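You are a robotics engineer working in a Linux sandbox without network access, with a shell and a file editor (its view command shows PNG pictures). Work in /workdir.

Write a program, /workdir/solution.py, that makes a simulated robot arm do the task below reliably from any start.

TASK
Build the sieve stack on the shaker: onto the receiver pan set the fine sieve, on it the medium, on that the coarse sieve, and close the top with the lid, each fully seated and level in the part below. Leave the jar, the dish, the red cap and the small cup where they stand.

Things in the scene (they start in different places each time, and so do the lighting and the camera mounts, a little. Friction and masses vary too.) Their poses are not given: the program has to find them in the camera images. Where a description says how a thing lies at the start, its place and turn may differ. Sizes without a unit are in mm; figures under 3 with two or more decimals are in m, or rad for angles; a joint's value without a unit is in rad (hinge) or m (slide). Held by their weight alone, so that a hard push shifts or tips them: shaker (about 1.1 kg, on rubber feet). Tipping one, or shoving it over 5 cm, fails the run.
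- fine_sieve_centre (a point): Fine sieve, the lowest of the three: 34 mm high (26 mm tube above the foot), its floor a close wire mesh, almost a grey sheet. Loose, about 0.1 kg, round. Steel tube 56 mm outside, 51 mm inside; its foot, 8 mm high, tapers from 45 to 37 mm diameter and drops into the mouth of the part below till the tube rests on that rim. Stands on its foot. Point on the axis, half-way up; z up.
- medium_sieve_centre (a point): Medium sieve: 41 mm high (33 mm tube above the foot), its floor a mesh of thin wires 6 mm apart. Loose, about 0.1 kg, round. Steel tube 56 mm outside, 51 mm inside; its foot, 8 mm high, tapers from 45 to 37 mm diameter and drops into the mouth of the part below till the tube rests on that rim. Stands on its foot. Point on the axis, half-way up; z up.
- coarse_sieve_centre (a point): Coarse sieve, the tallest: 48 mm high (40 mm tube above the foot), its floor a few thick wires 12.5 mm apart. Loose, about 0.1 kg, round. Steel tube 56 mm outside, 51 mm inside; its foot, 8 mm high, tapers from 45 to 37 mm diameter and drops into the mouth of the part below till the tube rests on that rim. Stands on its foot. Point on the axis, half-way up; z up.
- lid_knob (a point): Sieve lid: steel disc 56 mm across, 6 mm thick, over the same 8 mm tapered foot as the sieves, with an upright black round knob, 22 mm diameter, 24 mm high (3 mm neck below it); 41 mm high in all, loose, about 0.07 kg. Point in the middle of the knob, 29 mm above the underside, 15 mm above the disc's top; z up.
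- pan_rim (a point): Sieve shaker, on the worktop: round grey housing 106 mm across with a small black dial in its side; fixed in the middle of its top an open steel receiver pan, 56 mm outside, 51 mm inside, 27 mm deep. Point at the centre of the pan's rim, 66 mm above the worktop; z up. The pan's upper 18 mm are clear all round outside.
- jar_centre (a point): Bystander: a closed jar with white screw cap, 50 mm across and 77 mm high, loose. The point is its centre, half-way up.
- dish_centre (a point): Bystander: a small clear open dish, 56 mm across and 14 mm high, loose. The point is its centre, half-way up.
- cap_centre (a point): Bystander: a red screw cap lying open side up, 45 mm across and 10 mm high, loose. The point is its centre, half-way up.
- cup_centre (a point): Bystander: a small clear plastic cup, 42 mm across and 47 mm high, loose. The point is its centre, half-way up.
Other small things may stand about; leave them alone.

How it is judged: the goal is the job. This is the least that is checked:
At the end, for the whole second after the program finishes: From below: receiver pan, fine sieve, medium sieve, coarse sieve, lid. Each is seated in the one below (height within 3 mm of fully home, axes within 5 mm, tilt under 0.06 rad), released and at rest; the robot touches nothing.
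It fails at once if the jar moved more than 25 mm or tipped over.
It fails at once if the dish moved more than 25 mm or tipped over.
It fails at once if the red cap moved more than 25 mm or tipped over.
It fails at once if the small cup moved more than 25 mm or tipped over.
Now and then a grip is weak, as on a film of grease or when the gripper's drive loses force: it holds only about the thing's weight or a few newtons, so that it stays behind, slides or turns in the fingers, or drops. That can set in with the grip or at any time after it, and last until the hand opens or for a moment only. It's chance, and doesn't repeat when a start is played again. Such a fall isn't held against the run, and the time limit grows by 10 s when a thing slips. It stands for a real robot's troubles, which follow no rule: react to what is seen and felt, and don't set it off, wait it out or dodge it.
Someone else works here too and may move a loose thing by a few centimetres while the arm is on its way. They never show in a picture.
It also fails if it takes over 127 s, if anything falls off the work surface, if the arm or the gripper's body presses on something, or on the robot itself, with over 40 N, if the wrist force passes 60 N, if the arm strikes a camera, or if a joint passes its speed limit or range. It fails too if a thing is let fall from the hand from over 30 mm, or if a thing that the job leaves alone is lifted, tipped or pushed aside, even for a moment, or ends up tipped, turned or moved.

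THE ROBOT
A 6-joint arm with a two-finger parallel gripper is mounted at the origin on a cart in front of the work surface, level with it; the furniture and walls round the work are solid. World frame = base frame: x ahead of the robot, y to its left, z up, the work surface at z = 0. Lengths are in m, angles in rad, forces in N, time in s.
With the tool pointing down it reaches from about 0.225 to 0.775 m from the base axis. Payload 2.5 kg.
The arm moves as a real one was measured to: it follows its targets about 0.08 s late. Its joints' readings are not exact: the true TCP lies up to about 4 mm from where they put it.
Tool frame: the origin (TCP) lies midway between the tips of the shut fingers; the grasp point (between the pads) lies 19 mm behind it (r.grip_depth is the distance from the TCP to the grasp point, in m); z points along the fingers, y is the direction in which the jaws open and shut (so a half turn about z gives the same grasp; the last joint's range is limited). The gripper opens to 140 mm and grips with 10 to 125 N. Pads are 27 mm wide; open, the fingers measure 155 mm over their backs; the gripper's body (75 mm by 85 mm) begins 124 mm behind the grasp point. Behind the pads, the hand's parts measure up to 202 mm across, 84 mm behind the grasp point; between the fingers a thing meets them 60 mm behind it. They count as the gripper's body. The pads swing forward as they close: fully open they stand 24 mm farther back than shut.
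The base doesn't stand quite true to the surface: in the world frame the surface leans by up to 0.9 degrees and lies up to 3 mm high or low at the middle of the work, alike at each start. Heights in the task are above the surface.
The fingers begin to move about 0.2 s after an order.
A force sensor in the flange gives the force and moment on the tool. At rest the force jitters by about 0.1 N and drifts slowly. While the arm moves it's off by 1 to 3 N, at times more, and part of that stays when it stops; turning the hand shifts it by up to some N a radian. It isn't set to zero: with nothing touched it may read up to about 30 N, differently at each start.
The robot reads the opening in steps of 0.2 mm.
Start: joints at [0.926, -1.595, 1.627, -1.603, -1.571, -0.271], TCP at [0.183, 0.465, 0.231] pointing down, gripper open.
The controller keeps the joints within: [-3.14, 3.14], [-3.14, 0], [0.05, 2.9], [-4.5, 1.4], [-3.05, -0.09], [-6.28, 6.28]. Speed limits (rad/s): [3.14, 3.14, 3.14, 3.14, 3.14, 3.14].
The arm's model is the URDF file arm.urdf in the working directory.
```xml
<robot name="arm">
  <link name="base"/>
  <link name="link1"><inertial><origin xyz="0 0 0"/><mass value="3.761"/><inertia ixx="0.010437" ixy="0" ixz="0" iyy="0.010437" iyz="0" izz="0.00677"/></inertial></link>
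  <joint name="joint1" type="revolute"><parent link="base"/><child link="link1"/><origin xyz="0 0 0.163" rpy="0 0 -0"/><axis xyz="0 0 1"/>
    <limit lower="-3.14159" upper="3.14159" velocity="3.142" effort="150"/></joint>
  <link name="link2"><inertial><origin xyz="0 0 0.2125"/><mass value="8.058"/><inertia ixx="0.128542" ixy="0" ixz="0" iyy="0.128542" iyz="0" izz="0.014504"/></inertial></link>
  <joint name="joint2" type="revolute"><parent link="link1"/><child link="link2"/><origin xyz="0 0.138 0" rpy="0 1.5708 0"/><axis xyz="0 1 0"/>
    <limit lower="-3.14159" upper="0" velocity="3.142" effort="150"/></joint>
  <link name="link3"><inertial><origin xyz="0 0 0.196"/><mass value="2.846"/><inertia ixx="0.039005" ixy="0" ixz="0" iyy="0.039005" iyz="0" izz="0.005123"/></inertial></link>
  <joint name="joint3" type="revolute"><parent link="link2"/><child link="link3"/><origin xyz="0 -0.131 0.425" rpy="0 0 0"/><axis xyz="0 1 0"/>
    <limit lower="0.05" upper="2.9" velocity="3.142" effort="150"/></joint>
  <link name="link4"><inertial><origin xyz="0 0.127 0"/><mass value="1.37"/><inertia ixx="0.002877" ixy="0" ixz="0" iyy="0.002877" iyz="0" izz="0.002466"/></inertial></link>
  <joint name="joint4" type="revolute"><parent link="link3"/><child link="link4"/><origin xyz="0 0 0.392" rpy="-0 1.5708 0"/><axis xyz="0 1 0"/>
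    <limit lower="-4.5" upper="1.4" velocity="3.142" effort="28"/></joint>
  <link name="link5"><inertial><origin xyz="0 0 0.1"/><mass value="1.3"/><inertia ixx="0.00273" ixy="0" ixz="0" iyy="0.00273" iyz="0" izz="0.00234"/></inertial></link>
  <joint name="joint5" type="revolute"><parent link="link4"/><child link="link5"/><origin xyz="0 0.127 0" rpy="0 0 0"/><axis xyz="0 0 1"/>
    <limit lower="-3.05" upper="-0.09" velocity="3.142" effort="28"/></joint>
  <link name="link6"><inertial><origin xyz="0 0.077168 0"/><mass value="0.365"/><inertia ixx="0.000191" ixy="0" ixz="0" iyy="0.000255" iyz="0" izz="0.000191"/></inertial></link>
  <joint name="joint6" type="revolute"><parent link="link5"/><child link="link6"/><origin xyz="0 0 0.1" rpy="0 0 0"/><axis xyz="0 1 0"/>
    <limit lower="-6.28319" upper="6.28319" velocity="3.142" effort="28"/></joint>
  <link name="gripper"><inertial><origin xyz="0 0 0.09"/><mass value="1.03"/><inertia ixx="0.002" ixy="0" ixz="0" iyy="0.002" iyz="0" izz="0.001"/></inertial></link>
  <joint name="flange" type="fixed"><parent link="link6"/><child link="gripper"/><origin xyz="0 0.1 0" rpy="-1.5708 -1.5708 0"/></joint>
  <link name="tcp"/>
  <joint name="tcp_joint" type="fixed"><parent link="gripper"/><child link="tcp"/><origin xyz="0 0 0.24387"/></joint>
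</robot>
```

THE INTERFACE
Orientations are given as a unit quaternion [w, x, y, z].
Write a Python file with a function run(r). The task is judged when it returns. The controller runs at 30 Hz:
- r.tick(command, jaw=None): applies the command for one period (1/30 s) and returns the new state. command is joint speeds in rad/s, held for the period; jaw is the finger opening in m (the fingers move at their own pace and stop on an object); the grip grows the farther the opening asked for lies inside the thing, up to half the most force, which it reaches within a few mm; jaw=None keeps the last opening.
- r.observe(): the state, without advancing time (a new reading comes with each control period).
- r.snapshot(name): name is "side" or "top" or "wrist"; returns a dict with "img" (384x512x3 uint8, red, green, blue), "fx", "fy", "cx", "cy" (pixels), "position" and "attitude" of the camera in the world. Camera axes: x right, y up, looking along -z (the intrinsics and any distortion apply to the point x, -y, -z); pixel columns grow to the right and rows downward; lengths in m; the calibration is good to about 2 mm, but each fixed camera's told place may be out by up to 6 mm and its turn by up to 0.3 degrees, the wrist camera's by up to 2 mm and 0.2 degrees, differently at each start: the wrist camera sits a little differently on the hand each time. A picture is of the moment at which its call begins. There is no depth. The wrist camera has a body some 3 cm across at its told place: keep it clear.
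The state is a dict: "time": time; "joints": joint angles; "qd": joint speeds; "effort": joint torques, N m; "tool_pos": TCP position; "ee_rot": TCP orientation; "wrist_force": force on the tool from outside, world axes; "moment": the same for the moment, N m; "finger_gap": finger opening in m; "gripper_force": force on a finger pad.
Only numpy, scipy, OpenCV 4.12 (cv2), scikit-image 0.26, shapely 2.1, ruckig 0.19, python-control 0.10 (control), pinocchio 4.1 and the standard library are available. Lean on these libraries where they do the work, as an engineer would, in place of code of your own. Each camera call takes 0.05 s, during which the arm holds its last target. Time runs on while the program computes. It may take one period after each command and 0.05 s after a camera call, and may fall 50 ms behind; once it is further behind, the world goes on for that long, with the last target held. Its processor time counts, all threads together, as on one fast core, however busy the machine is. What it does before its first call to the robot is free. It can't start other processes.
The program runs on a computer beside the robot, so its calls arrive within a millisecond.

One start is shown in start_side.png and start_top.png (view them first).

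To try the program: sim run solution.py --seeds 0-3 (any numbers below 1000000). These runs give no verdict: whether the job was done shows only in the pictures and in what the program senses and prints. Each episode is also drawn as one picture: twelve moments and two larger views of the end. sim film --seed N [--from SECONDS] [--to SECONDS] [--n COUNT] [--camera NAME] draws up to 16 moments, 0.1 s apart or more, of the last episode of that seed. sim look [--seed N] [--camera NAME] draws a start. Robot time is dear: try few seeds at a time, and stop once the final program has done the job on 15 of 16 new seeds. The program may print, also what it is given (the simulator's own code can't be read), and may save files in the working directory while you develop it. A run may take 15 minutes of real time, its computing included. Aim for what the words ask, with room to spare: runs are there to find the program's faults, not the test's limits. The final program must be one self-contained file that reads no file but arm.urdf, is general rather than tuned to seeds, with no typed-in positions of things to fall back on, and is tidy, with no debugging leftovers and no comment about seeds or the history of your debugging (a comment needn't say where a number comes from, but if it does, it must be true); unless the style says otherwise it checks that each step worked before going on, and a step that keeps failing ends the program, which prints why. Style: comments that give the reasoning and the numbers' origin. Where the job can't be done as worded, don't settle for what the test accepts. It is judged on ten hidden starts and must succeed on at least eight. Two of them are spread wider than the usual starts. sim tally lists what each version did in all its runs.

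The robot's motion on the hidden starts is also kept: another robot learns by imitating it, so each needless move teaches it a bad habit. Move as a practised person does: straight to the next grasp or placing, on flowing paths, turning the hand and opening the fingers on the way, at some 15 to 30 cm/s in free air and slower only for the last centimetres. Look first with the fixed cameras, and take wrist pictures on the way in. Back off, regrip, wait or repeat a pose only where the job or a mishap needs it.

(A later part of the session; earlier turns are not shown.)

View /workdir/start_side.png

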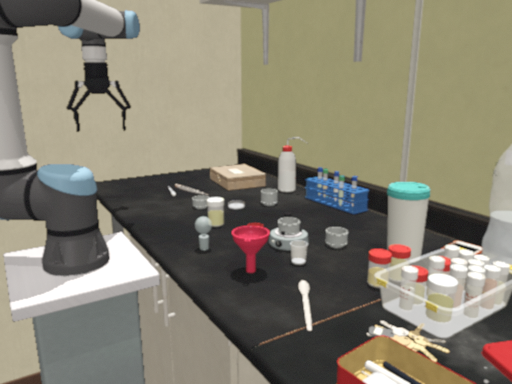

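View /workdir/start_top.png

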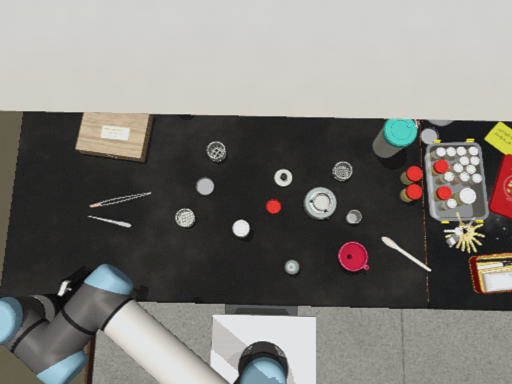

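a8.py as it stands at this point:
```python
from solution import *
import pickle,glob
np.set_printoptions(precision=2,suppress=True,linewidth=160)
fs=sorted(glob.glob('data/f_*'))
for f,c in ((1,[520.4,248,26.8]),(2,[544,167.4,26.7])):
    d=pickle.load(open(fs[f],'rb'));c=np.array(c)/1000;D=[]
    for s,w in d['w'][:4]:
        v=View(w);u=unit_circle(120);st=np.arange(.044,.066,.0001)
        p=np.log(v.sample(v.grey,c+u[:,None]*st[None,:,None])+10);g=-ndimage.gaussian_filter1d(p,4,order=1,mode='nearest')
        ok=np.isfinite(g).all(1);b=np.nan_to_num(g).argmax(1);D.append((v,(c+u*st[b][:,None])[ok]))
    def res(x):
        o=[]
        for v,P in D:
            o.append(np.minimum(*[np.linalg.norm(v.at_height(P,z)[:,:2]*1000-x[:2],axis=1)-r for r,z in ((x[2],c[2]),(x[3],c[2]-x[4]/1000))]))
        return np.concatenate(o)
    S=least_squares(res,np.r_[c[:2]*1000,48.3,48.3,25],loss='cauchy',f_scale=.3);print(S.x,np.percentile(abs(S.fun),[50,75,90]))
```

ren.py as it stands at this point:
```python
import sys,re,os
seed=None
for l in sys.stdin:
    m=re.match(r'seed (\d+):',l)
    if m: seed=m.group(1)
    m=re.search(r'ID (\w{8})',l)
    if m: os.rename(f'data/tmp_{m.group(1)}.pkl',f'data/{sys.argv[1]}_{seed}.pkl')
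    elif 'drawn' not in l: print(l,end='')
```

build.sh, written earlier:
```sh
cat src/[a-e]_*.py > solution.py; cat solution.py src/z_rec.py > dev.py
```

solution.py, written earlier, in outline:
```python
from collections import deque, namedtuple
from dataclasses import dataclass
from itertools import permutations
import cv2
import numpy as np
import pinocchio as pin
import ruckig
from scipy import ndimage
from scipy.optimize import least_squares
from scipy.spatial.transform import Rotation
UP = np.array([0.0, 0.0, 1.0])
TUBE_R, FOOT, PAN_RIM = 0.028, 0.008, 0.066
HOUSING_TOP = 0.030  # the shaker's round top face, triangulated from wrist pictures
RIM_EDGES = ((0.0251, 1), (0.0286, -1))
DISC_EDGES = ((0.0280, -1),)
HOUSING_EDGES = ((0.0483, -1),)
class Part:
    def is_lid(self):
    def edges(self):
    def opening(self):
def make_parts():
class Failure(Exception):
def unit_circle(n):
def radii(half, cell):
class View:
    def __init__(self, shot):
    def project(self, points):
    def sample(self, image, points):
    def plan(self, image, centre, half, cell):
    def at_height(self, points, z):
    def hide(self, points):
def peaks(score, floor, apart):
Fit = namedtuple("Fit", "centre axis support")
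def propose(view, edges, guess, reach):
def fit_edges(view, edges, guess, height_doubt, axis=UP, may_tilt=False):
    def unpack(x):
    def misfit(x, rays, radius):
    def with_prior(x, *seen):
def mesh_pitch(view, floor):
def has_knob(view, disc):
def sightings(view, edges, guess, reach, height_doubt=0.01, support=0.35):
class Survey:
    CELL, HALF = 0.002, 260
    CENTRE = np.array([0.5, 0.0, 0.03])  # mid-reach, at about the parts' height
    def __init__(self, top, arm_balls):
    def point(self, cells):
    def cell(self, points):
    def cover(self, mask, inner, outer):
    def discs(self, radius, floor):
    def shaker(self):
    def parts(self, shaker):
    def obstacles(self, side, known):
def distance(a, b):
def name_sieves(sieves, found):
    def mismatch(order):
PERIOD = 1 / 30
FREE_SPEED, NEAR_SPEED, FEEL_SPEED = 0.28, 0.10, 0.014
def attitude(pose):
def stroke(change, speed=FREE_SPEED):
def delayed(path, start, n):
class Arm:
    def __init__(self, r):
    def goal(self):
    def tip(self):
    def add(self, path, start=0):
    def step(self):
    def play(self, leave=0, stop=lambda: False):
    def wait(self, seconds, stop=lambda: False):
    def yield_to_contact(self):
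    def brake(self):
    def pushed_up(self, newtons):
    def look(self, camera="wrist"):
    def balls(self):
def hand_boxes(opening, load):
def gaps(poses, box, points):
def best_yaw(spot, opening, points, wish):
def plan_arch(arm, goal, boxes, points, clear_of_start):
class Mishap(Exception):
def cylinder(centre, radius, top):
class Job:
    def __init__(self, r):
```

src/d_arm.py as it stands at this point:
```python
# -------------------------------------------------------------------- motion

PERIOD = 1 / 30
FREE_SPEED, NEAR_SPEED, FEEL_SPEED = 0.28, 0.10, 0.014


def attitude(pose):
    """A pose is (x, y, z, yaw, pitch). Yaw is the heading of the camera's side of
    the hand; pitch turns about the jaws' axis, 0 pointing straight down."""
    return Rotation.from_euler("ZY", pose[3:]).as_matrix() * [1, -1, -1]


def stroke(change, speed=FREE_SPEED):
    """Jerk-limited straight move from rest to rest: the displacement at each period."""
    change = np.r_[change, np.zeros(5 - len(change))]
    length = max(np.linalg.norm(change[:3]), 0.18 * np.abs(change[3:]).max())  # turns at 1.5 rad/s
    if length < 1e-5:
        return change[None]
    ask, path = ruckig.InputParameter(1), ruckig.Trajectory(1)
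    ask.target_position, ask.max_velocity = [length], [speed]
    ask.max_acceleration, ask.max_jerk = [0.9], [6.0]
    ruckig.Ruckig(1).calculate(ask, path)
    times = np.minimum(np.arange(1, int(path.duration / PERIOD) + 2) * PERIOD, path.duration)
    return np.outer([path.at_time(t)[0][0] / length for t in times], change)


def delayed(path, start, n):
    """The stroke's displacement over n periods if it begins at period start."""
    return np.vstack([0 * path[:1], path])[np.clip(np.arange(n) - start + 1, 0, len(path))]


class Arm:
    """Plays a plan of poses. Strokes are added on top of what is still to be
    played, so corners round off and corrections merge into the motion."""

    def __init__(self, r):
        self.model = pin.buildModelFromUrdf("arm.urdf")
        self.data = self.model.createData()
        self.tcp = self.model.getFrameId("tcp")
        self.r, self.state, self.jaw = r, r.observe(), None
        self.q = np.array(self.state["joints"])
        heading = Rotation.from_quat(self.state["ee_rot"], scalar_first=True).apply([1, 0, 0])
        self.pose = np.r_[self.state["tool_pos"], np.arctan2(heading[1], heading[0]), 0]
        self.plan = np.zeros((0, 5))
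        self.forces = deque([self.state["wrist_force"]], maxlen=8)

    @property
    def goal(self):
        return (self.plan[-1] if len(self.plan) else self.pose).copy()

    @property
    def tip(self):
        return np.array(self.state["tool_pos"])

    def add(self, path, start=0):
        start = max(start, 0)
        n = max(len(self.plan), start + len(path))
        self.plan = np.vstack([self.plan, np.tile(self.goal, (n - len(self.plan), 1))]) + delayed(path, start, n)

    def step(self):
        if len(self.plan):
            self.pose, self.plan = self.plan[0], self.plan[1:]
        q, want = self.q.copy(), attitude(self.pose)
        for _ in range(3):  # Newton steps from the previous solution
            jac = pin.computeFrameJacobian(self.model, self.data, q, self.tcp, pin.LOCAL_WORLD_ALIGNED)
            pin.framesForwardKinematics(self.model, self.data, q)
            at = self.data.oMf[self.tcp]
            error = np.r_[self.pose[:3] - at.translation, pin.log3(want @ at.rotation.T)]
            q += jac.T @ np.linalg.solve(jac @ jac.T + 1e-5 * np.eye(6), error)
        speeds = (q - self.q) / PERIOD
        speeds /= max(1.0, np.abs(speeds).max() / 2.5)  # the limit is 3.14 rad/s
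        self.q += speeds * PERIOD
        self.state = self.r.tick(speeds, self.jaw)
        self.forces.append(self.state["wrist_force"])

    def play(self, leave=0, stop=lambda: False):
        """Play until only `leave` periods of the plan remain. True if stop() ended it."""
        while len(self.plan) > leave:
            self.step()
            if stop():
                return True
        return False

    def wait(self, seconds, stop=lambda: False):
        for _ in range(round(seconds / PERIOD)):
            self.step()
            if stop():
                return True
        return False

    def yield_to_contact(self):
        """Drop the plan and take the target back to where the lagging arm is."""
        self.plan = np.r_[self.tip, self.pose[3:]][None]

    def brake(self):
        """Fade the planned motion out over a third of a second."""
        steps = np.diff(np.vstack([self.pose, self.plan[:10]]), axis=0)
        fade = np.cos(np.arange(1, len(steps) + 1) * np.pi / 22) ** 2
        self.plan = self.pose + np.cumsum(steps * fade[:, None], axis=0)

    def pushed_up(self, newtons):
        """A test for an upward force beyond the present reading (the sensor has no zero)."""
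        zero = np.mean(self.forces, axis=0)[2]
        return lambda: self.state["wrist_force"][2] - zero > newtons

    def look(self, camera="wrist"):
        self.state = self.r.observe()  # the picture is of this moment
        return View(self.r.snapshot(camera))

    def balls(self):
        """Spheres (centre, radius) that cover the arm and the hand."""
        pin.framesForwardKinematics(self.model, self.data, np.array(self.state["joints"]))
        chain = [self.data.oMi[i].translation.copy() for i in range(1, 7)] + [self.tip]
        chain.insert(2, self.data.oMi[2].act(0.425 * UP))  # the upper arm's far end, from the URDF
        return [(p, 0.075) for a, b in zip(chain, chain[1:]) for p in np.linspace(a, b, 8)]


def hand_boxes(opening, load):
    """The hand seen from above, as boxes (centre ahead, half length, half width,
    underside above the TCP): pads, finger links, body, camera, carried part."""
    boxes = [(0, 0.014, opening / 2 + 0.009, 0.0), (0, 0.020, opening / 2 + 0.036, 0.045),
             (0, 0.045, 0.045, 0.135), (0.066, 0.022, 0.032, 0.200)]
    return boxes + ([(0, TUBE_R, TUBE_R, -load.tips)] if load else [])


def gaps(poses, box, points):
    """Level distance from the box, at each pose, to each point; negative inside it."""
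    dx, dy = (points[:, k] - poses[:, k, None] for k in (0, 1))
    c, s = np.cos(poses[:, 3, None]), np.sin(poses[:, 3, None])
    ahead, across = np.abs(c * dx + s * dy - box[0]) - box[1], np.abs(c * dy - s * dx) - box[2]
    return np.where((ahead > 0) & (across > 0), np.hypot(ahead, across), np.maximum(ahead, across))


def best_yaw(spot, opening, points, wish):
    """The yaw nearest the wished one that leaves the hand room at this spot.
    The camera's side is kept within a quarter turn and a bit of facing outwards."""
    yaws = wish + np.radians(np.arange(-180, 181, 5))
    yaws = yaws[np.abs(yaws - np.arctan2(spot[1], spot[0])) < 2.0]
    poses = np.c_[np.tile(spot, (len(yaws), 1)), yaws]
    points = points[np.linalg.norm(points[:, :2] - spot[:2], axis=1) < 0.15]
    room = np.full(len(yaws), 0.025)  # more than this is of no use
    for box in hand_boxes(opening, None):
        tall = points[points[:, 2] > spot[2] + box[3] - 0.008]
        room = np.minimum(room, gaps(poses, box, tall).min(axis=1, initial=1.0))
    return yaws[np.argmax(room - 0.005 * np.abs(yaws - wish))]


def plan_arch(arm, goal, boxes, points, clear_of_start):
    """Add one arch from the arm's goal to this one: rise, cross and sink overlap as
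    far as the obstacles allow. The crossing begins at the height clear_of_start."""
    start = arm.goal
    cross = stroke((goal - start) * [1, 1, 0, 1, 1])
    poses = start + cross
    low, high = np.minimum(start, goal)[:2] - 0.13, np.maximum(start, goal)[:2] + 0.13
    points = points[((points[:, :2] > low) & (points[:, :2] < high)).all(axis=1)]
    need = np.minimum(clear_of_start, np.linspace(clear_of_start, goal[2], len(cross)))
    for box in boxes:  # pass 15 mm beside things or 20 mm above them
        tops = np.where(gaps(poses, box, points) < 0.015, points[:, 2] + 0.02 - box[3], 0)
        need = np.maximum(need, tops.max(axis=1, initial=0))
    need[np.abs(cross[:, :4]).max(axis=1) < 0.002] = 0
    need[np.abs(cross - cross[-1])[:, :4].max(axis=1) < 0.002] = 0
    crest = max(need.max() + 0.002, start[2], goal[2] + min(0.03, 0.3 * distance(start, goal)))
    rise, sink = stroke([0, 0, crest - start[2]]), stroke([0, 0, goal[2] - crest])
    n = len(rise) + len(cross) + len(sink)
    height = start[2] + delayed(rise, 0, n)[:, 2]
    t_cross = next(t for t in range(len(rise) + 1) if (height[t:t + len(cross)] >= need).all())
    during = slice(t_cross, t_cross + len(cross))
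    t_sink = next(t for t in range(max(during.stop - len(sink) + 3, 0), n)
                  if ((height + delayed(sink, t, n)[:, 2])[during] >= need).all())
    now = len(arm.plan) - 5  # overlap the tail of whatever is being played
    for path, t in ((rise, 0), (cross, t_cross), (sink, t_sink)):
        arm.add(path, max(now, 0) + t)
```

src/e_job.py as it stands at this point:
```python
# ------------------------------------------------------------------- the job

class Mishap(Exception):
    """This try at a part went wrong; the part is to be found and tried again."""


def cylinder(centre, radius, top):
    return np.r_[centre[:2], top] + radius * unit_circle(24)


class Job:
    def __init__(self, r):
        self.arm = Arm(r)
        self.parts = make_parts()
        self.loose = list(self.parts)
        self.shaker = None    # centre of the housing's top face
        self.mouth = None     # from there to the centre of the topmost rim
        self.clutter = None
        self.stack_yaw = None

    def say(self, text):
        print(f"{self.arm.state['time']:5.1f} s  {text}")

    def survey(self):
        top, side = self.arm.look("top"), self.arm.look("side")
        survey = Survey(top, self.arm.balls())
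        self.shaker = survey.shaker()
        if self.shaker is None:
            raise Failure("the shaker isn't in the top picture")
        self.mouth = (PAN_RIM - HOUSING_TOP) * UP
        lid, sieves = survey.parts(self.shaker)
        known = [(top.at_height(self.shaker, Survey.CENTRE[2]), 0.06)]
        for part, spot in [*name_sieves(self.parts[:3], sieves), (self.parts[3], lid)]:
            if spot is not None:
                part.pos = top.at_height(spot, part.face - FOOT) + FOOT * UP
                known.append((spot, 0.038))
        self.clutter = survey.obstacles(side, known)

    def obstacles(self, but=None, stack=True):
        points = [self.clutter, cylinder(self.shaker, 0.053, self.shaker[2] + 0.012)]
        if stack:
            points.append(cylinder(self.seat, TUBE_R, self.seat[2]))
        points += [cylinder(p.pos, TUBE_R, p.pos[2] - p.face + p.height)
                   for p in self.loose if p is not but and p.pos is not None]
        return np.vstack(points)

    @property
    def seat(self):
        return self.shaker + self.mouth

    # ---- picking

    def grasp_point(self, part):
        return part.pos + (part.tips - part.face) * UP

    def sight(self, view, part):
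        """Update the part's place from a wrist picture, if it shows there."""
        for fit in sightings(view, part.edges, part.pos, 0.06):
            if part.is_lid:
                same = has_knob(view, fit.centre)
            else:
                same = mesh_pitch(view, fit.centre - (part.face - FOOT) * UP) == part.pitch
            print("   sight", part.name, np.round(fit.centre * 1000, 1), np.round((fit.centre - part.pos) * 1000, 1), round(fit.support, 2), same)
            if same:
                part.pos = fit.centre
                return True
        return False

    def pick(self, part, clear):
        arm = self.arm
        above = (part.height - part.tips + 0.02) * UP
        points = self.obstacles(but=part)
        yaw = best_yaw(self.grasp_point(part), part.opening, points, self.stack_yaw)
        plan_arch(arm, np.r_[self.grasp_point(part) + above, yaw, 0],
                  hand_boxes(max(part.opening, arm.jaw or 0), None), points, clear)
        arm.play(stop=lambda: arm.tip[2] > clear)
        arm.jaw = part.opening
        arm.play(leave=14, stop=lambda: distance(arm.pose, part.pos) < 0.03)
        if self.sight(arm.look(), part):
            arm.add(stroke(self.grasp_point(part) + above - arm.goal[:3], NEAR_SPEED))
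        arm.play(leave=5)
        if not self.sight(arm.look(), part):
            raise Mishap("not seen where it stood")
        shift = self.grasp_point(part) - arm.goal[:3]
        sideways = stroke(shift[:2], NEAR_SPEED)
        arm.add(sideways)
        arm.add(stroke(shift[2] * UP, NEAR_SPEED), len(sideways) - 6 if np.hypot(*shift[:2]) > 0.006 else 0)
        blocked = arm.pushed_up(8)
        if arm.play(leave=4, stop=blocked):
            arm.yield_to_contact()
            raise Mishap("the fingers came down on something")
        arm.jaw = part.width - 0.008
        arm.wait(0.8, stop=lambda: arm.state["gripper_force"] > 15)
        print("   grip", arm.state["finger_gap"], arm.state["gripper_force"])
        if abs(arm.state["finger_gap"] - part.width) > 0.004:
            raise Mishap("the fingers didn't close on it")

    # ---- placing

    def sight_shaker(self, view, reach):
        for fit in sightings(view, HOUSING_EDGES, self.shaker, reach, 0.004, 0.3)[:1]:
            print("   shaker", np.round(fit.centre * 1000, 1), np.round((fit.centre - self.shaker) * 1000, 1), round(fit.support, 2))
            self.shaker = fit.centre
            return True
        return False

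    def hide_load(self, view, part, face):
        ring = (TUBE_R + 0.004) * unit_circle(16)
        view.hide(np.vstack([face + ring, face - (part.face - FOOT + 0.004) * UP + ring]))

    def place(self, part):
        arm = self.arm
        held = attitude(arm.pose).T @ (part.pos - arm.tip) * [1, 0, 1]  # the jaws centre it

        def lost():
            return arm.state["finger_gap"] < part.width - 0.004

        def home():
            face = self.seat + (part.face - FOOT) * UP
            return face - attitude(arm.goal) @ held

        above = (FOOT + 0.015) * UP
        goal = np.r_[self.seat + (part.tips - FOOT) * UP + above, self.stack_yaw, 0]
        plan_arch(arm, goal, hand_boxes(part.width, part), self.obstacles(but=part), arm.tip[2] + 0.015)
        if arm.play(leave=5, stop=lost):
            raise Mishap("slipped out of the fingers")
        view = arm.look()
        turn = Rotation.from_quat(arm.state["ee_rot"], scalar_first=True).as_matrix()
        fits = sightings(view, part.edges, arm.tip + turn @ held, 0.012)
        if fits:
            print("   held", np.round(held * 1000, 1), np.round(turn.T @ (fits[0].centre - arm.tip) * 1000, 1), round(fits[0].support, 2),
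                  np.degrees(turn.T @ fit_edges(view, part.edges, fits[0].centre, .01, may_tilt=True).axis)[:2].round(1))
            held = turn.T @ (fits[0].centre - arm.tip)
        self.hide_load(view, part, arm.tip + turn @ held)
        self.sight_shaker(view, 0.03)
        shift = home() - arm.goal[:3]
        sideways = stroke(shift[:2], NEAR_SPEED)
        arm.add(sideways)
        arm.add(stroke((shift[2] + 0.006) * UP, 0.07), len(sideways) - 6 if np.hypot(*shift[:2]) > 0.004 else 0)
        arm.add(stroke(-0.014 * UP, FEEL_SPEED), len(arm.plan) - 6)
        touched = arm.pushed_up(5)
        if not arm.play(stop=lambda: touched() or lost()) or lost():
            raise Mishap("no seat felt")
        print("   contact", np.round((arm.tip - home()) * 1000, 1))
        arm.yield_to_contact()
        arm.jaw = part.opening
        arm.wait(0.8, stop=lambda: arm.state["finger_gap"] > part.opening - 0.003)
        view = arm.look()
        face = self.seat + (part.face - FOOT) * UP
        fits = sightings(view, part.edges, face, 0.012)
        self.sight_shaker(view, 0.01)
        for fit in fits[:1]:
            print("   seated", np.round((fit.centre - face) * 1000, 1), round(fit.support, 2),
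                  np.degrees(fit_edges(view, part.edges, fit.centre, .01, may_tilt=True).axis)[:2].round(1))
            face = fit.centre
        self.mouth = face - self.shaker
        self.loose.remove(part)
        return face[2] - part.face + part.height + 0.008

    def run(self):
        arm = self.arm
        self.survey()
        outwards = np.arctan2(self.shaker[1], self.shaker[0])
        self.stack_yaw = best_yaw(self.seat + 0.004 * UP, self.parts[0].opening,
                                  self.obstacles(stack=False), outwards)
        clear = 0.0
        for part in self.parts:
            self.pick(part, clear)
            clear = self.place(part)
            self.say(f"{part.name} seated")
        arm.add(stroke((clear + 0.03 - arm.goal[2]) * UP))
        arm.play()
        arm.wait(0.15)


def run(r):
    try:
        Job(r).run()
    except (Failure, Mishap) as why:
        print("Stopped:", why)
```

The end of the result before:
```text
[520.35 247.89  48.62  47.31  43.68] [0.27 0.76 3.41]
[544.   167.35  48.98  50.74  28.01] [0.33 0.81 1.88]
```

```bash
cd /workdir; cat > a8.py <<'E'
from solution import *
import pickle,glob,matplotlib.pyplot as plt
fs=sorted(glob.glob('data/f_*'))
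L=[(pickle.load(open(fs[1],'rb'))['w'][i][1],[520.4,248,26.8]) for i in (0,2,3)]+[(pickle.load(open(fs[2],'rb'))['w'][i][1],[544,167.4,26.7]) for i in (1,2)]
sh=pickle.load(open('data/r_0.pkl','rb'))[1];L+=[(sh[i][2],[642.9,265.4,28]) for i in (5,12)]
sh=pickle.load(open('data/r_2.pkl','rb'))[1];L+=[(sh[i][2],[544,167.9,27.5]) for i in (5,)]
fig,a=plt.subplots(len(L),1,figsize=(16,20))
for k,(w,c) in enumerate(L):
    v=View(w);c=np.array(c)/1000;r=np.arange(.04,.066,.0001)
    a[k].imshow(v.sample(v.grey,c+unit_circle(360)[None]*r[:,None,None]),cmap='gray',extent=(0,360,66,40),aspect='auto')
    for R,dz,col in ((.0483,0,'r'),(.053,-.027,'c'),(.050,-.027,'y')):
        p=v.at_height(c+R*unit_circle(360)+dz*UP,c[2])-c;a[k].plot(np.degrees(np.arctan2(p[:,1],p[:,0]))%360,np.hypot(p[:,0],p[:,1])*1000,col+'.',ms=1)
    a[k].set_ylim(66,40)
plt.tight_layout();plt.savefig('p.png')
E
python a8.py
```

View /workdir/p.png

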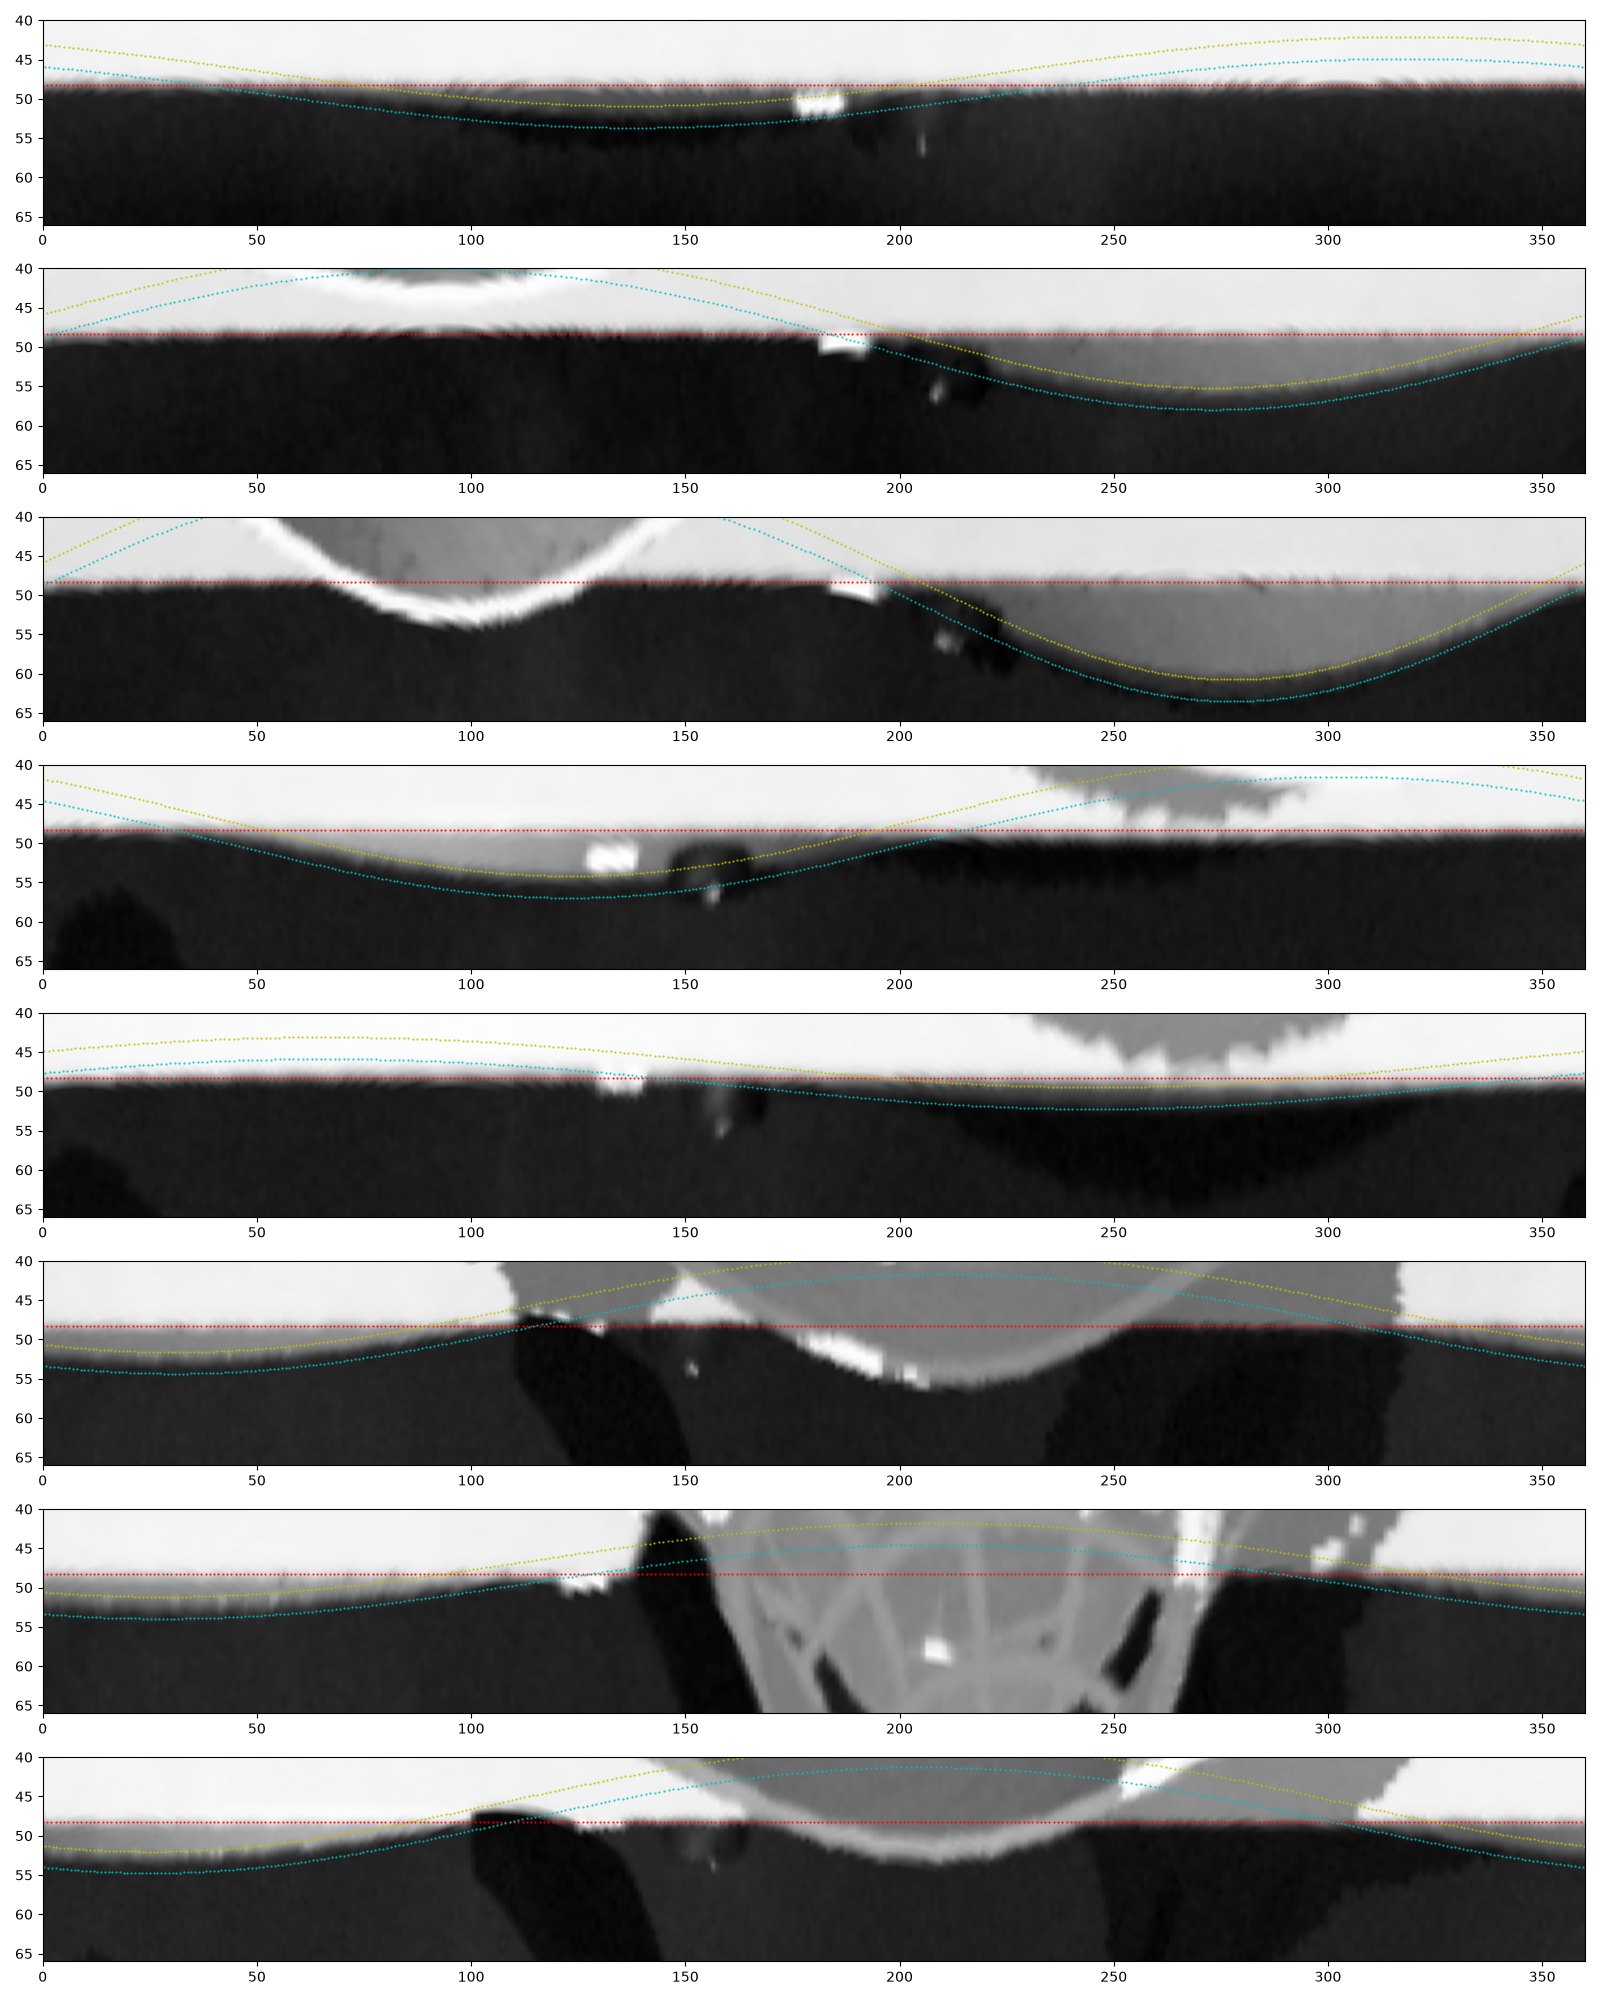

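```bash
cd /workdir; python - <<'E'
v=open('src/b_vision.py').read()
v+='''

def fit_housing(view, guess, reach):
    """Centre of the shaker's top face from its outline against the worktop, or None.

    The outline is that of two circles, the top face and the slightly wider base.
    """
    circles = ((HOUSING_EDGES[0][0], 0.0), (0.0507, -0.027))  # matched to wrist pictures
    out, steps = unit_circle(120), np.arange(0.040, 0.066, 0.0002)

    def misfit(x, points):
        centre = guess + x / 1000
        off = [np.linalg.norm(view.at_height(points, centre[2] + rise) - centre - rise * UP, axis=1) - radius
               for radius, rise in circles]
        return np.r_[1000 * np.minimum(*off), 0.15 * x[2]]

    best, most = None, 35  # spokes that must agree
    for start in propose(view, HOUSING_EDGES, guess, reach):
        profile = view.sample(view.grey, start + out[:, None] * steps[:, None])
        worktop = np.median(np.nan_to_num(profile[:, -1], nan=255))
        end = np.argmin(profile > 1.5 * worktop + 15, axis=1)
        seen = (end > 0) & np.isfinite(profile[np.arange(len(end)), end])
        if seen.sum() <= most:
            continue
        points = (start + out * steps[end, None])[seen]
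        x = 1000 * (start - guess)
        for scale in (1.5, 0.4):
            x = least_squares(misfit, x, args=(points,), loss="cauchy", f_scale=scale,
                              xtol=1e-3, ftol=1e-3, max_nfev=10).x
        agree = np.sum(np.abs(misfit(x, points)) < 0.8)
        if agree > most:
            best, most = guess + x / 1000, agree
    return best


'''
open('src/b_vision.py','w').write(v)
h=open('src/a_head.py').read().replace("0.0483","0.0487");open('src/a_head.py','w').write(h)
s=open('src/d_arm.py').read()
s=s.replace("FREE_SPEED, NEAR_SPEED, FEEL_SPEED = 0.28, 0.10, 0.014","FREE_SPEED, LIFT_SPEED, NEAR_SPEED, FEEL_SPEED = 0.26, 0.18, 0.11, 0.014")
s=s.replace("stroke([0, 0, crest - start[2]]), stroke([0, 0, goal[2] - crest])","(stroke(dz * UP, LIFT_SPEED) for dz in (crest - start[2], goal[2] - crest))")
open('src/d_arm.py','w').write(s)
s=open('src/e_job.py').read()
s=s.replace('''        arm.play(leave=14, stop=lambda: distance(arm.pose, part.pos) < 0.03)
        if self.sight(arm.look(), part):
            arm.add(stroke(self.grasp_point(part) + above - arm.goal[:3], NEAR_SPEED))
        arm.play(leave=5)''','        arm.play(leave=6)')
a=s.index("        for fit in sightings(view, HOUSING");b=s.index("    def hide_load")
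s=s[:a]+'''        found = fit_housing(view, self.shaker, reach)
        print("   shaker", found is not None and np.round((found - self.shaker) * 1000, 1))
        if found is not None:
            self.shaker = found
        return found is not None

'''+s[b:]
s=s.replace("part.width - 0.008","part.width - 0.012").replace("- part.width) > 0.004","- part.width + 0.002) > 0.004").replace('< part.width - 0.004','< part.width - 0.008').replace("shift[2] + 0.006","shift[2] + 0.0045")
s=s.replace('''            self.pick(part, clear)
            clear = self.place(part)
''','''            for _ in range(3):
                try:
                    self.pick(part, clear)
                    clear = self.place(part)
                    break
                except Mishap as why:
                    self.say(f"{part.name}: {why} at {arm.tip}")
                    arm.brake()
                    arm.jaw = part.opening
                    arm.wait(0.4)
                    arm.look()
                    arm.add(stroke(max(0, 0.15 - arm.goal[2]) * UP))
                    arm.wait(1.0)
                    arm.look("side"), arm.look("top")
                    part.pos = np.r_[arm.tip[:2], part.face]
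                    if not self.sight(arm.look(), part):
                        raise Failure("lost")
                    clear = 0
''')
open('src/e_job.py','w').write(s)
E
sh build.sh; cat > a9.py <<'E'
from solution import *
import pickle,time
np.set_printoptions(precision=1,suppress=True)
for s,c in ((0,[643,265,28]),(2,[544,168,27])):
  for n,st,w in pickle.load(open(f'data/r_{s}.pkl','rb'))[1][2:]:
    if distance(st['tool_pos'],np.array(c)/1000)<.02:
        t=time.process_time();f=fit_housing(View(w),np.array(c)/1000+[.004,-.005,.003],.04);print(s,round(st['time'],1),f is not None and f*1000,round(time.process_time()-t,3))
E
python a9.py;  sim run dev.py --seeds 1-8 | python ren.py r
```

```text
0 6.9 [643.9 266.1  33.3] 0.017
0 8.5 [643.9 266.1  29. ] 0.018
0 13.1 [643.9 266.4  33.3] 0.013
0 14.4 [643.9 266.2  29.2] 0.013
0 20.0 [644.  266.5  31.9] 0.014
0 21.3 [604.9 243.7  23.7] 0.019
0 25.3 [644.1 266.9  32.3] 0.013
0 26.9 [644.1 266.7  31.4] 0.019
2 3.9 [545.1 168.4  30.4] 0.015
2 5.4 [544.9 168.5  29.7] 0.014
2 9.9 [545.1 168.8  30.2] 0.014
2 11.4 [545.  168.5  29.6] 0.015
2 15.1 [545.1 168.8  30.9] 0.014
2 16.3 [507.4 150.4  25.6] 0.019
seed 1: ran (26.81 s, 0.07 s of it while the program computed)
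  peaks (forces smoothed over 0.04 s; joint_speed as a share of its limit): {'wrist_N': 11.26, 'joint_speed': 0.31}
  printed:
       sight fine sieve [518.6 -40.4  31. ] [ 3.9 -4.2 -3. ] 0.65 True
       grip 0.052416 49.52771551407652
       held [ -0.1  -0.  -21.9] [ -0.   -0.8 -22.1] 0.52 [ 0.5 -2.8]
       shaker [ 3.2 -2.6 -3.4]
       contact [ 0.  -0.  -2.1]
       shaker [0.5 0.2 1.7]
       seated [ 0.3  0.4 -0.6] 0.57 [-2.7  1.9]
      6.9 s  fine sieve seated
       sight medium sieve [ 531.4 -169.5   40.2] [ 3.9 -4.  -0.8] 0.72 True
       grip 0.053508 62.756592677906156
       held [ -0.2  -0.  -27.7] [  0.1  -0.9 -28.5] 0.55 [-0.7 -4.3]
       shaker [-0.5 -0.4  0.3]
       contact [-0.  -0.  -0.8]
       shaker [ 0.1  0.2 -1.3]
       seated [-0.   0.1 -0.8] 0.59 [ 1.9 -0.9]
     13.6 s  medium sieve seated
       sight coarse sieve [540.6  78.3  45. ] [ 4.5 -3.5 -3. ] 0.62 True
       grip 0.052884 62.32315257657319
       held [ -0.2  -0.  -33.8] [  0.4  -0.8 -33.9] 0.62 [-0.7 -3.2]
       shaker [-0.2 -0.1  1.6]
       contact [ 0.1 -0.  -1.6]
       shaker [ 0.1  0.  -1.9]
       seated [-0.1  0.1 -2.2] 0.68 [ 2.  -1.3]
     18.7 s  coarse sieve seated
       sight lid [655.8 271.9   5.4] [ 1.3 -4.  -8.6] 0.94 True
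       grip 0.018564 55.38068287074566
       held [-0.1 -0.   7.1] [-0.5 -0.6  7.2] 0.64 [ 1.3 -0.2]
       shaker [-0.1  0.   2. ]
       contact [ 0.2 -0.1 -5.3]
       shaker [ 0.3  0.1 -0.1]
       seated [ 0.6  0.1 -4.5] 0.64 [3.9 0.7]
     24.6 s  lid seated
seed 2: ran (26.28 s, 0.1 s of it while the program computed)
  peaks (forces smoothed over 0.04 s; joint_speed as a share of its limit): {'wrist_N': 10.07, 'joint_speed': 0.16}; upsets: ['fine_sieve was moved 19 mm at 1.5 s']
  printed:
       sight fine sieve [516.8 290.7  26.1] [ 10.1 -10.1  -7.9] 0.78 True
       grip 0.053352 62.9730174690485
       held [ -0.2  -0.  -21.7] [ -0.1   0.9 -21.3] 0.6 [-1.  -0.1]
       shaker [-4.9  0.4  1.5]
       contact [-0.  -0.  -7.8]
       shaker [-0.2  0.1 -1.9]
       seated [ 0.4  0.3 -4.9] 0.59 [ 1.1 -0.5]
      6.1 s  fine sieve seated
       sight medium sieve [ 527.3 -118.8   38.8] [-4.1 -1.1 -2.2] 0.65 True
       grip 0.053352 62.45076230959967
       held [ -0.2  -0.  -27.7] [  0.    0.8 -29.2] 0.62 [ 2.1 -0.6]
       shaker [ 0.2  0.2 -0.1]
       contact [ 0.  -0.  -0.3]
       shaker [-0.1 -0.1  0.4]
       seated [-0.1  0.1 -0.4] 0.55 [1.  1.3]
     11.8 s  medium sieve seated
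       sight coarse sieve [646.8  23.1  44.2] [-4.4 -1.1 -3.8] 0.65 True
       grip 0.054132 63.005688556004316
       held [ -0.2  -0.  -33.6] [ -0.5   0.8 -32.8] 0.62 [0. 0.]
       shaker [0.1 0.2 1.3]
       contact [ 0.1 -0.  -3.9]
       shaker [ 0.  -0.2 -0.7]
       seated [ 0.3  0.3 -1.3] 0.62 [1.6 1. ]
     17.1 s  coarse sieve seated
       sight lid [ 655.9 -133.7   13. ] [-6.8  1.5 -1. ] 0.96 True
       grip 0.018408 53.00522491335869
       held [-0.  -0.   7.1] [-1.6  1.1 10.7] 0.67 [ 0.1 -2.4]
       shaker [0.2 0.3 1.6]
     23.4 s  lid: no seat felt at [0.54750406 0.1713643  0.17056568]
    Stopped: lost
seed 3: ran (27.13 s, 0.23 s of it while the program computed)
  peaks (forces smoothed over 0.04 s; joint_speed as a share of its limit): {'wrist_N': 10.52, 'joint_speed': 0.34}; upsets: ['fine_sieve was moved 25 mm at 2.0 s']
  printed:
       sight fine sieve [613.3 144.8  30. ] [-13.7  28.6  -4. ] 0.44 True
       grip 0.05226 47.89794952595912
       shaker [3.1 6.4 2.2]
       contact [-0.1  0.  -3.2]
       shaker [ 0.2 -0.3  1.3]
      6.9 s  fine sieve seated
       sight medium sieve [542.2 198.2  35.6] [ 0.7  6.5 -5.4] 0.62 True
       grip 0.052572 57.80269667040557
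       held [ -0.1   0.  -27.8] [  0.1   0.6 -27.3] 0.48 [-0.7 -1.3]
       shaker [-0.1  0.3  0.1]
       contact [-0.1  0.  -4.6]
       shaker [-0.1 -0.1 -0.5]
       seated [-0.1  0.2 -4.5] 0.53 [-0.2  0.3]
     12.8 s  medium sieve seated
       sight coarse sieve [507.9 -77.8  45.1] [-0.5  7.2 -2.9] 0.53 True
       grip 0.054132 62.6091353490483
       held [ -0.3  -0.  -33.7] [ -0.    0.5 -34.5] 0.47 [0.7 0.4]
       shaker [0.1 0.2 1.3]
       contact [ 0.  -0.1  0.7]
       shaker [-0.1 -0.2 -0.5]
       seated [-0.   0.1 -1.2] 0.6 [0.5 0.8]
     17.9 s  coarse sieve seated
       sight lid [363.2 309.    6.7] [-2.   4.5 -7.3] 0.81 True
       grip 0.018564 53.93454607576132
       held [-0.1  0.   7.1] [-1.2  0.8  9.7] 0.51 [-2.1 -0.3]
       shaker [0.1 0.3 2.9]
       contact [ 0.  -0.1 -3.6]
       shaker [ 0.1 -0.1 -0.7]
       seated [ 0.5 -0.  -5.6] 0.64 [2.  0.8]
     25.0 s  lid seated
seed 4: ran (28.7 s, 0.12 s of it while the program computed)
  peaks (forces smoothed over 0.04 s; joint_speed as a share of its limit): {'wrist_N': 11.22, 'joint_speed': 0.34}
  printed:
       sight fine sieve [424.7 352.9  25.2] [ 4.3 -0.  -8.8] 0.68 True
       grip 0.053352 62.52325842389837
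       held [ -0.1   0.  -21.7] [ -0.1   0.6 -20.1] 0.53 [-2.4  0. ]
       shaker [10.4 -1.4  2.5]
       contact [ 0.   0.  -4.5]
       shaker [0.  0.  0.7]
       seated [ 0.7 -0.3 -0.4] 0.56 [-1.   0.2]
      7.3 s  fine sieve seated
       sight medium sieve [493.8  40.4  35.2] [ 6.3  0.4 -5.8] 0.68 True
       grip 0.052884 61.70958773698658
       held [ -0.2   0.  -27.8] [ -0.1   0.6 -26.7] 0.59 [-1.7 -0.5]
       shaker [-0.   0.1  0.1]
       contact [ 0.  -0.  -4.4]
       shaker [-0.  -0.1 -0.4]
       seated [ 0.7  0.  -0.8] 0.59 [1.2 0.8]
     13.9 s  medium sieve seated
       sight coarse sieve [624.2 -27.   43.7] [ 8.7  0.4 -4.3] 0.74 True
       grip 0.053508 62.98116440651938
       held [ -0.2   0.  -33.7] [ -0.1   0.5 -32.3] 0.55 [-0.3 -0.9]
       shaker [0.1 0.2 0.9]
       contact [ 0.  -0.  -4.5]
       shaker [-0.  -0.1 -0.8]
       seated [ 0.5  0.  -1.4] 0.61 [1.9 0.6]
     19.9 s  coarse sieve seated
       sight lid [546.2 -77.3   6.2] [ 5.8  1.  -7.8] 0.9 True
       grip 0.018564 59.07214567065239
       held [-0.1 -0.   7.1] [-1.   1.   8.7] 0.62 [-1.6  0. ]
       shaker [-0.   0.3  2. ]
     25.8 s  lid: no seat felt at [ 0.58966223 -0.28060499  0.1734206 ]
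    Stopped: lost
seed 5: ran (26.66 s, 0.16 s of it while the program computed)
  peaks (forces smoothed over 0.04 s; joint_speed as a share of its limit): {'wrist_N': 11.11, 'joint_speed': 0.48}
  printed:
       sight fine sieve [ 530.5 -106.4   32.1] [ 1.7  6.  -1.9] 0.67 True
       grip 0.052416 52.12470512080472
       held [  0.1  -0.  -21.9] [ -0.3   1.1 -20.2] 0.56 [-1.  -0.5]
       shaker [ 0.2  5.8 -1. ]
       contact [ 0.2  0.1 -7.6]
       shaker [ 0.   0.1 -2.8]
       seated [ 0.4  0.7 -4.7] 0.56 [0.7 0.2]
      8.6 s  fine sieve seated
       sight medium sieve [403.8 174.3  34. ] [ 2.1  4.5 -7. ] 0.67 True
       grip 0.052416 56.36045180959627
       held [ -0.1  -0.  -27.9] [  0.    1.1 -28.2] 0.58 [-1.1 -0.2]
       shaker [-0.1  0.1  5.9]
       contact [ 0.2  0.1 -8.5]
       shaker [ 0.   0.  -5.1]
       seated [ 0.2  0.5 -6.8] 0.59 [2.2 1.1]
     14.2 s  medium sieve seated
       sight coarse sieve [560.8 179.1  41.8] [ 1.   6.  -6.2] 0.78 True
       grip 0.052572 61.104557421058416
       held [  0.   -0.  -33.9] [ -0.2   1.1 -33.6] 0.64 [-0.5 -0.3]
       shaker [0.1 0.  7.1]
       contact [-0.  -0.1 -8.7]
       shaker [-0.1  0.1 -6.7]
       seated [-0.   0.1 -7.2] 0.65 [2.3 0.9]
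     21.5 s  coarse sieve seated
       sight lid [648.8 120.5   7.6] [ 2.2  3.4 -6.4] 0.99 False
     23.7 s  lid: not seen where it stood at [0.64305037 0.11997073 0.07640772]
       sight lid [649.6 120.8   9. ] [ 3.   3.7 -5. ] 0.93 False
    Stopped: lost
seed 6: ran (18.82 s, 0.06 s of it while the program computed)
  peaks (forces smoothed over 0.04 s; joint_speed as a share of its limit): {'wrist_N': 12.34, 'joint_speed': 0.34}
  printed:
       sight fine sieve [666.7 261.9  28.5] [-0.5  3.2 -5.5] 0.74 True
       grip 0.052416 52.10935162031092
      3.9 s  fine sieve: slipped out of the fingers at [0.66646007 0.25443855 0.03323146]
       sight fine sieve [665.5 256.4  29.2] [-1.4 50.6 -4.8] 0.62 True
       sight fine sieve [665.5 256.4  28.6] [ 0.  -0.1 -0.6] 0.69 True
       grip 0.05226 47.86128173349425
       held [ -0.1   0.  -21.9] [  0.1   1.2 -21.5] 0.56 [-0.1 -0.4]
       shaker [1.  3.5 5.2]
       contact [-0.   0.  -6.4]
       shaker [ 0.   0.  -0.8]
       seated [ 0.4  0.3 -3.5] 0.56 [1.2 0.2]
     10.6 s  fine sieve seated
       sight medium sieve [461.9 -42.2  39.8] [-1.7  3.7 -1.2] 0.76 True
       grip 0.05304 61.384594878181815
       held [ -0.2  -0.  -27.8] [ -0.5   1.2 -26.2] 0.56 [ 0.6 -1. ]
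       shaker [0.1 0.1 1.4]
     15.9 s  medium sieve: no seat felt at [ 0.67030668 -0.07502524  0.0930291 ]
    Stopped: lost
seed 7: ran (30.08 s, 0.1 s of it while the program computed)
  peaks (forces smoothed over 0.04 s; joint_speed as a share of its limit): {'wrist_N': 11.63, 'joint_speed': 0.25}
  printed:
       sight fine sieve [631.1  42.4  30.5] [-1.9  0.5 -3.5] 0.71 True
       grip 0.052728 59.64066931977868
       held [ -0.2  -0.  -21.8] [  0.4   0.  -22.9] 0.59 [0.9 0.6]
       shaker [-0.6  0.7  4.1]
       contact [ 0.1 -0.  -3. ]
       shaker [ 0.8 -0.2  2. ]
       seated [ 0.2  0.  -2.1] 0.6 [-1.9 -1. ]
      6.6 s  fine sieve seated
       sight medium sieve [516.2 288.8  35.1] [-1.3  3.3 -5.9] 0.73 True
       grip 0.053352 63.04391079582274
       held [ -0.2  -0.  -27.7] [  0.3  -0.  -28.7] 0.64 [0.1 0.3]
       shaker [-0.8  0.1 -0.9]
       contact [ 0.1 -0.1  0.3]
       shaker [ 0.  -0.1 -1.7]
       seated [-0.4 -0.  -1.3] 0.71 [-0.7  1.6]
     14.7 s  medium sieve seated
       sight coarse sieve [434.   58.5  45.2] [-2.9  2.5 -2.8] 0.61 True
       grip 0.054132 61.731382972793654
       held [ -0.3   0.  -33.7] [  0.4  -0.  -34.1] 0.6 [ 0.3 -0.3]
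       shaker [0.  0.1 2.3]
       contact [ 0.1 -0.1 -0.6]
       shaker [ 0.  -0.1 -1.7]
       seated [-0.   0.1 -1.3] 0.69 [ 0.4 -1.1]
     21.0 s  coarse sieve seated
       sight lid [700.5 130.6   7.2] [-4.8  1.4 -6.8] 0.9 True
       grip 0.018564 55.418182387948036
       held [-0.1  0.   7.1] [-1.   0.7  9.7] 0.65 [-1.5 -0.9]
       shaker [-0.2 -0.1  3.3]
     27.2 s  lid: no seat felt at [ 0.6513429  -0.18453544  0.17548703]
    Stopped: lost
seed 8: ran (26.69 s, 0.09 s of it while the program computed)
  peaks (forces smoothed over 0.04 s; joint_speed as a share of its limit): {'wrist_N': 10.88, 'joint_speed': 0.36}; upsets: ['fine_sieve was moved 16 mm at 1.2 s']
  printed:
       sight fine sieve [418.6 297.6  27.5] [ 8.2 15.  -6.5] 0.65 True
       grip 0.053196 62.27682610748161
       held [ -0.2   0.  -21.7] [ -0.4  -0.  -21.7] 0.69 [-0.6 -1.7]
       shaker [3.2 3.2 2.4]
       contact [ 0.  -0.  -3.5]
       shaker [0.4 0.2 2.1]
       seated [ 0.1  0.  -3. ] 0.66 [-1.1  1.2]
      6.6 s  fine sieve seated
       sight medium sieve [644.3 255.5  34.7] [ 1.1  5.9 -6.3] 0.83 True
       grip 0.052728 62.32551947934553
       held [ -0.2   0.  -27.8] [  0.1   0.  -28.3] 0.72 [-0.2 -1.1]
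       shaker [-0.5 -0.2 -0.7]
       contact [-0.  -0.   0.1]
       shaker [-0.  -0.  -0.9]
       seated [-0.1  0.1  0.2] 0.76 [0.4 0.9]
     12.7 s  medium sieve seated
       sight coarse sieve [ 427.7 -196.9   46.1] [ 0.9  5.2 -1.9] 0.85 True
       grip 0.053508 62.288422824349254
       held [ -0.2  -0.  -33.7] [  0.4  -0.1 -35. ] 0.71 [-0.1 -1.7]
       shaker [0.3 0.2 1. ]
       contact [ 0.  -0.  -1.2]
       shaker [-0.3 -0.1 -0.5]
       seated [-0.1  0.1 -1.3] 0.77 [1.2 0.3]
     18.7 s  coarse sieve seated
       sight lid [464.1   3.4   8.1] [-1.4  4.4 -5.9] 0.9 True
       grip 0.018564 56.05464544147253
       held [-0.1 -0.   7.1] [-0.7  0.5  8. ] 0.62 [-0.9  1.9]
       shaker [ 0.4 -0.1  1.7]
       contact [ 0.1 -0.1 -5.3]
       shaker [0.  0.1 0.1]
       seated [ 0.6 -0.  -3.8] 0.67 [ 6.2 -2.6]
     24.5 s  lid seated
8 run
```

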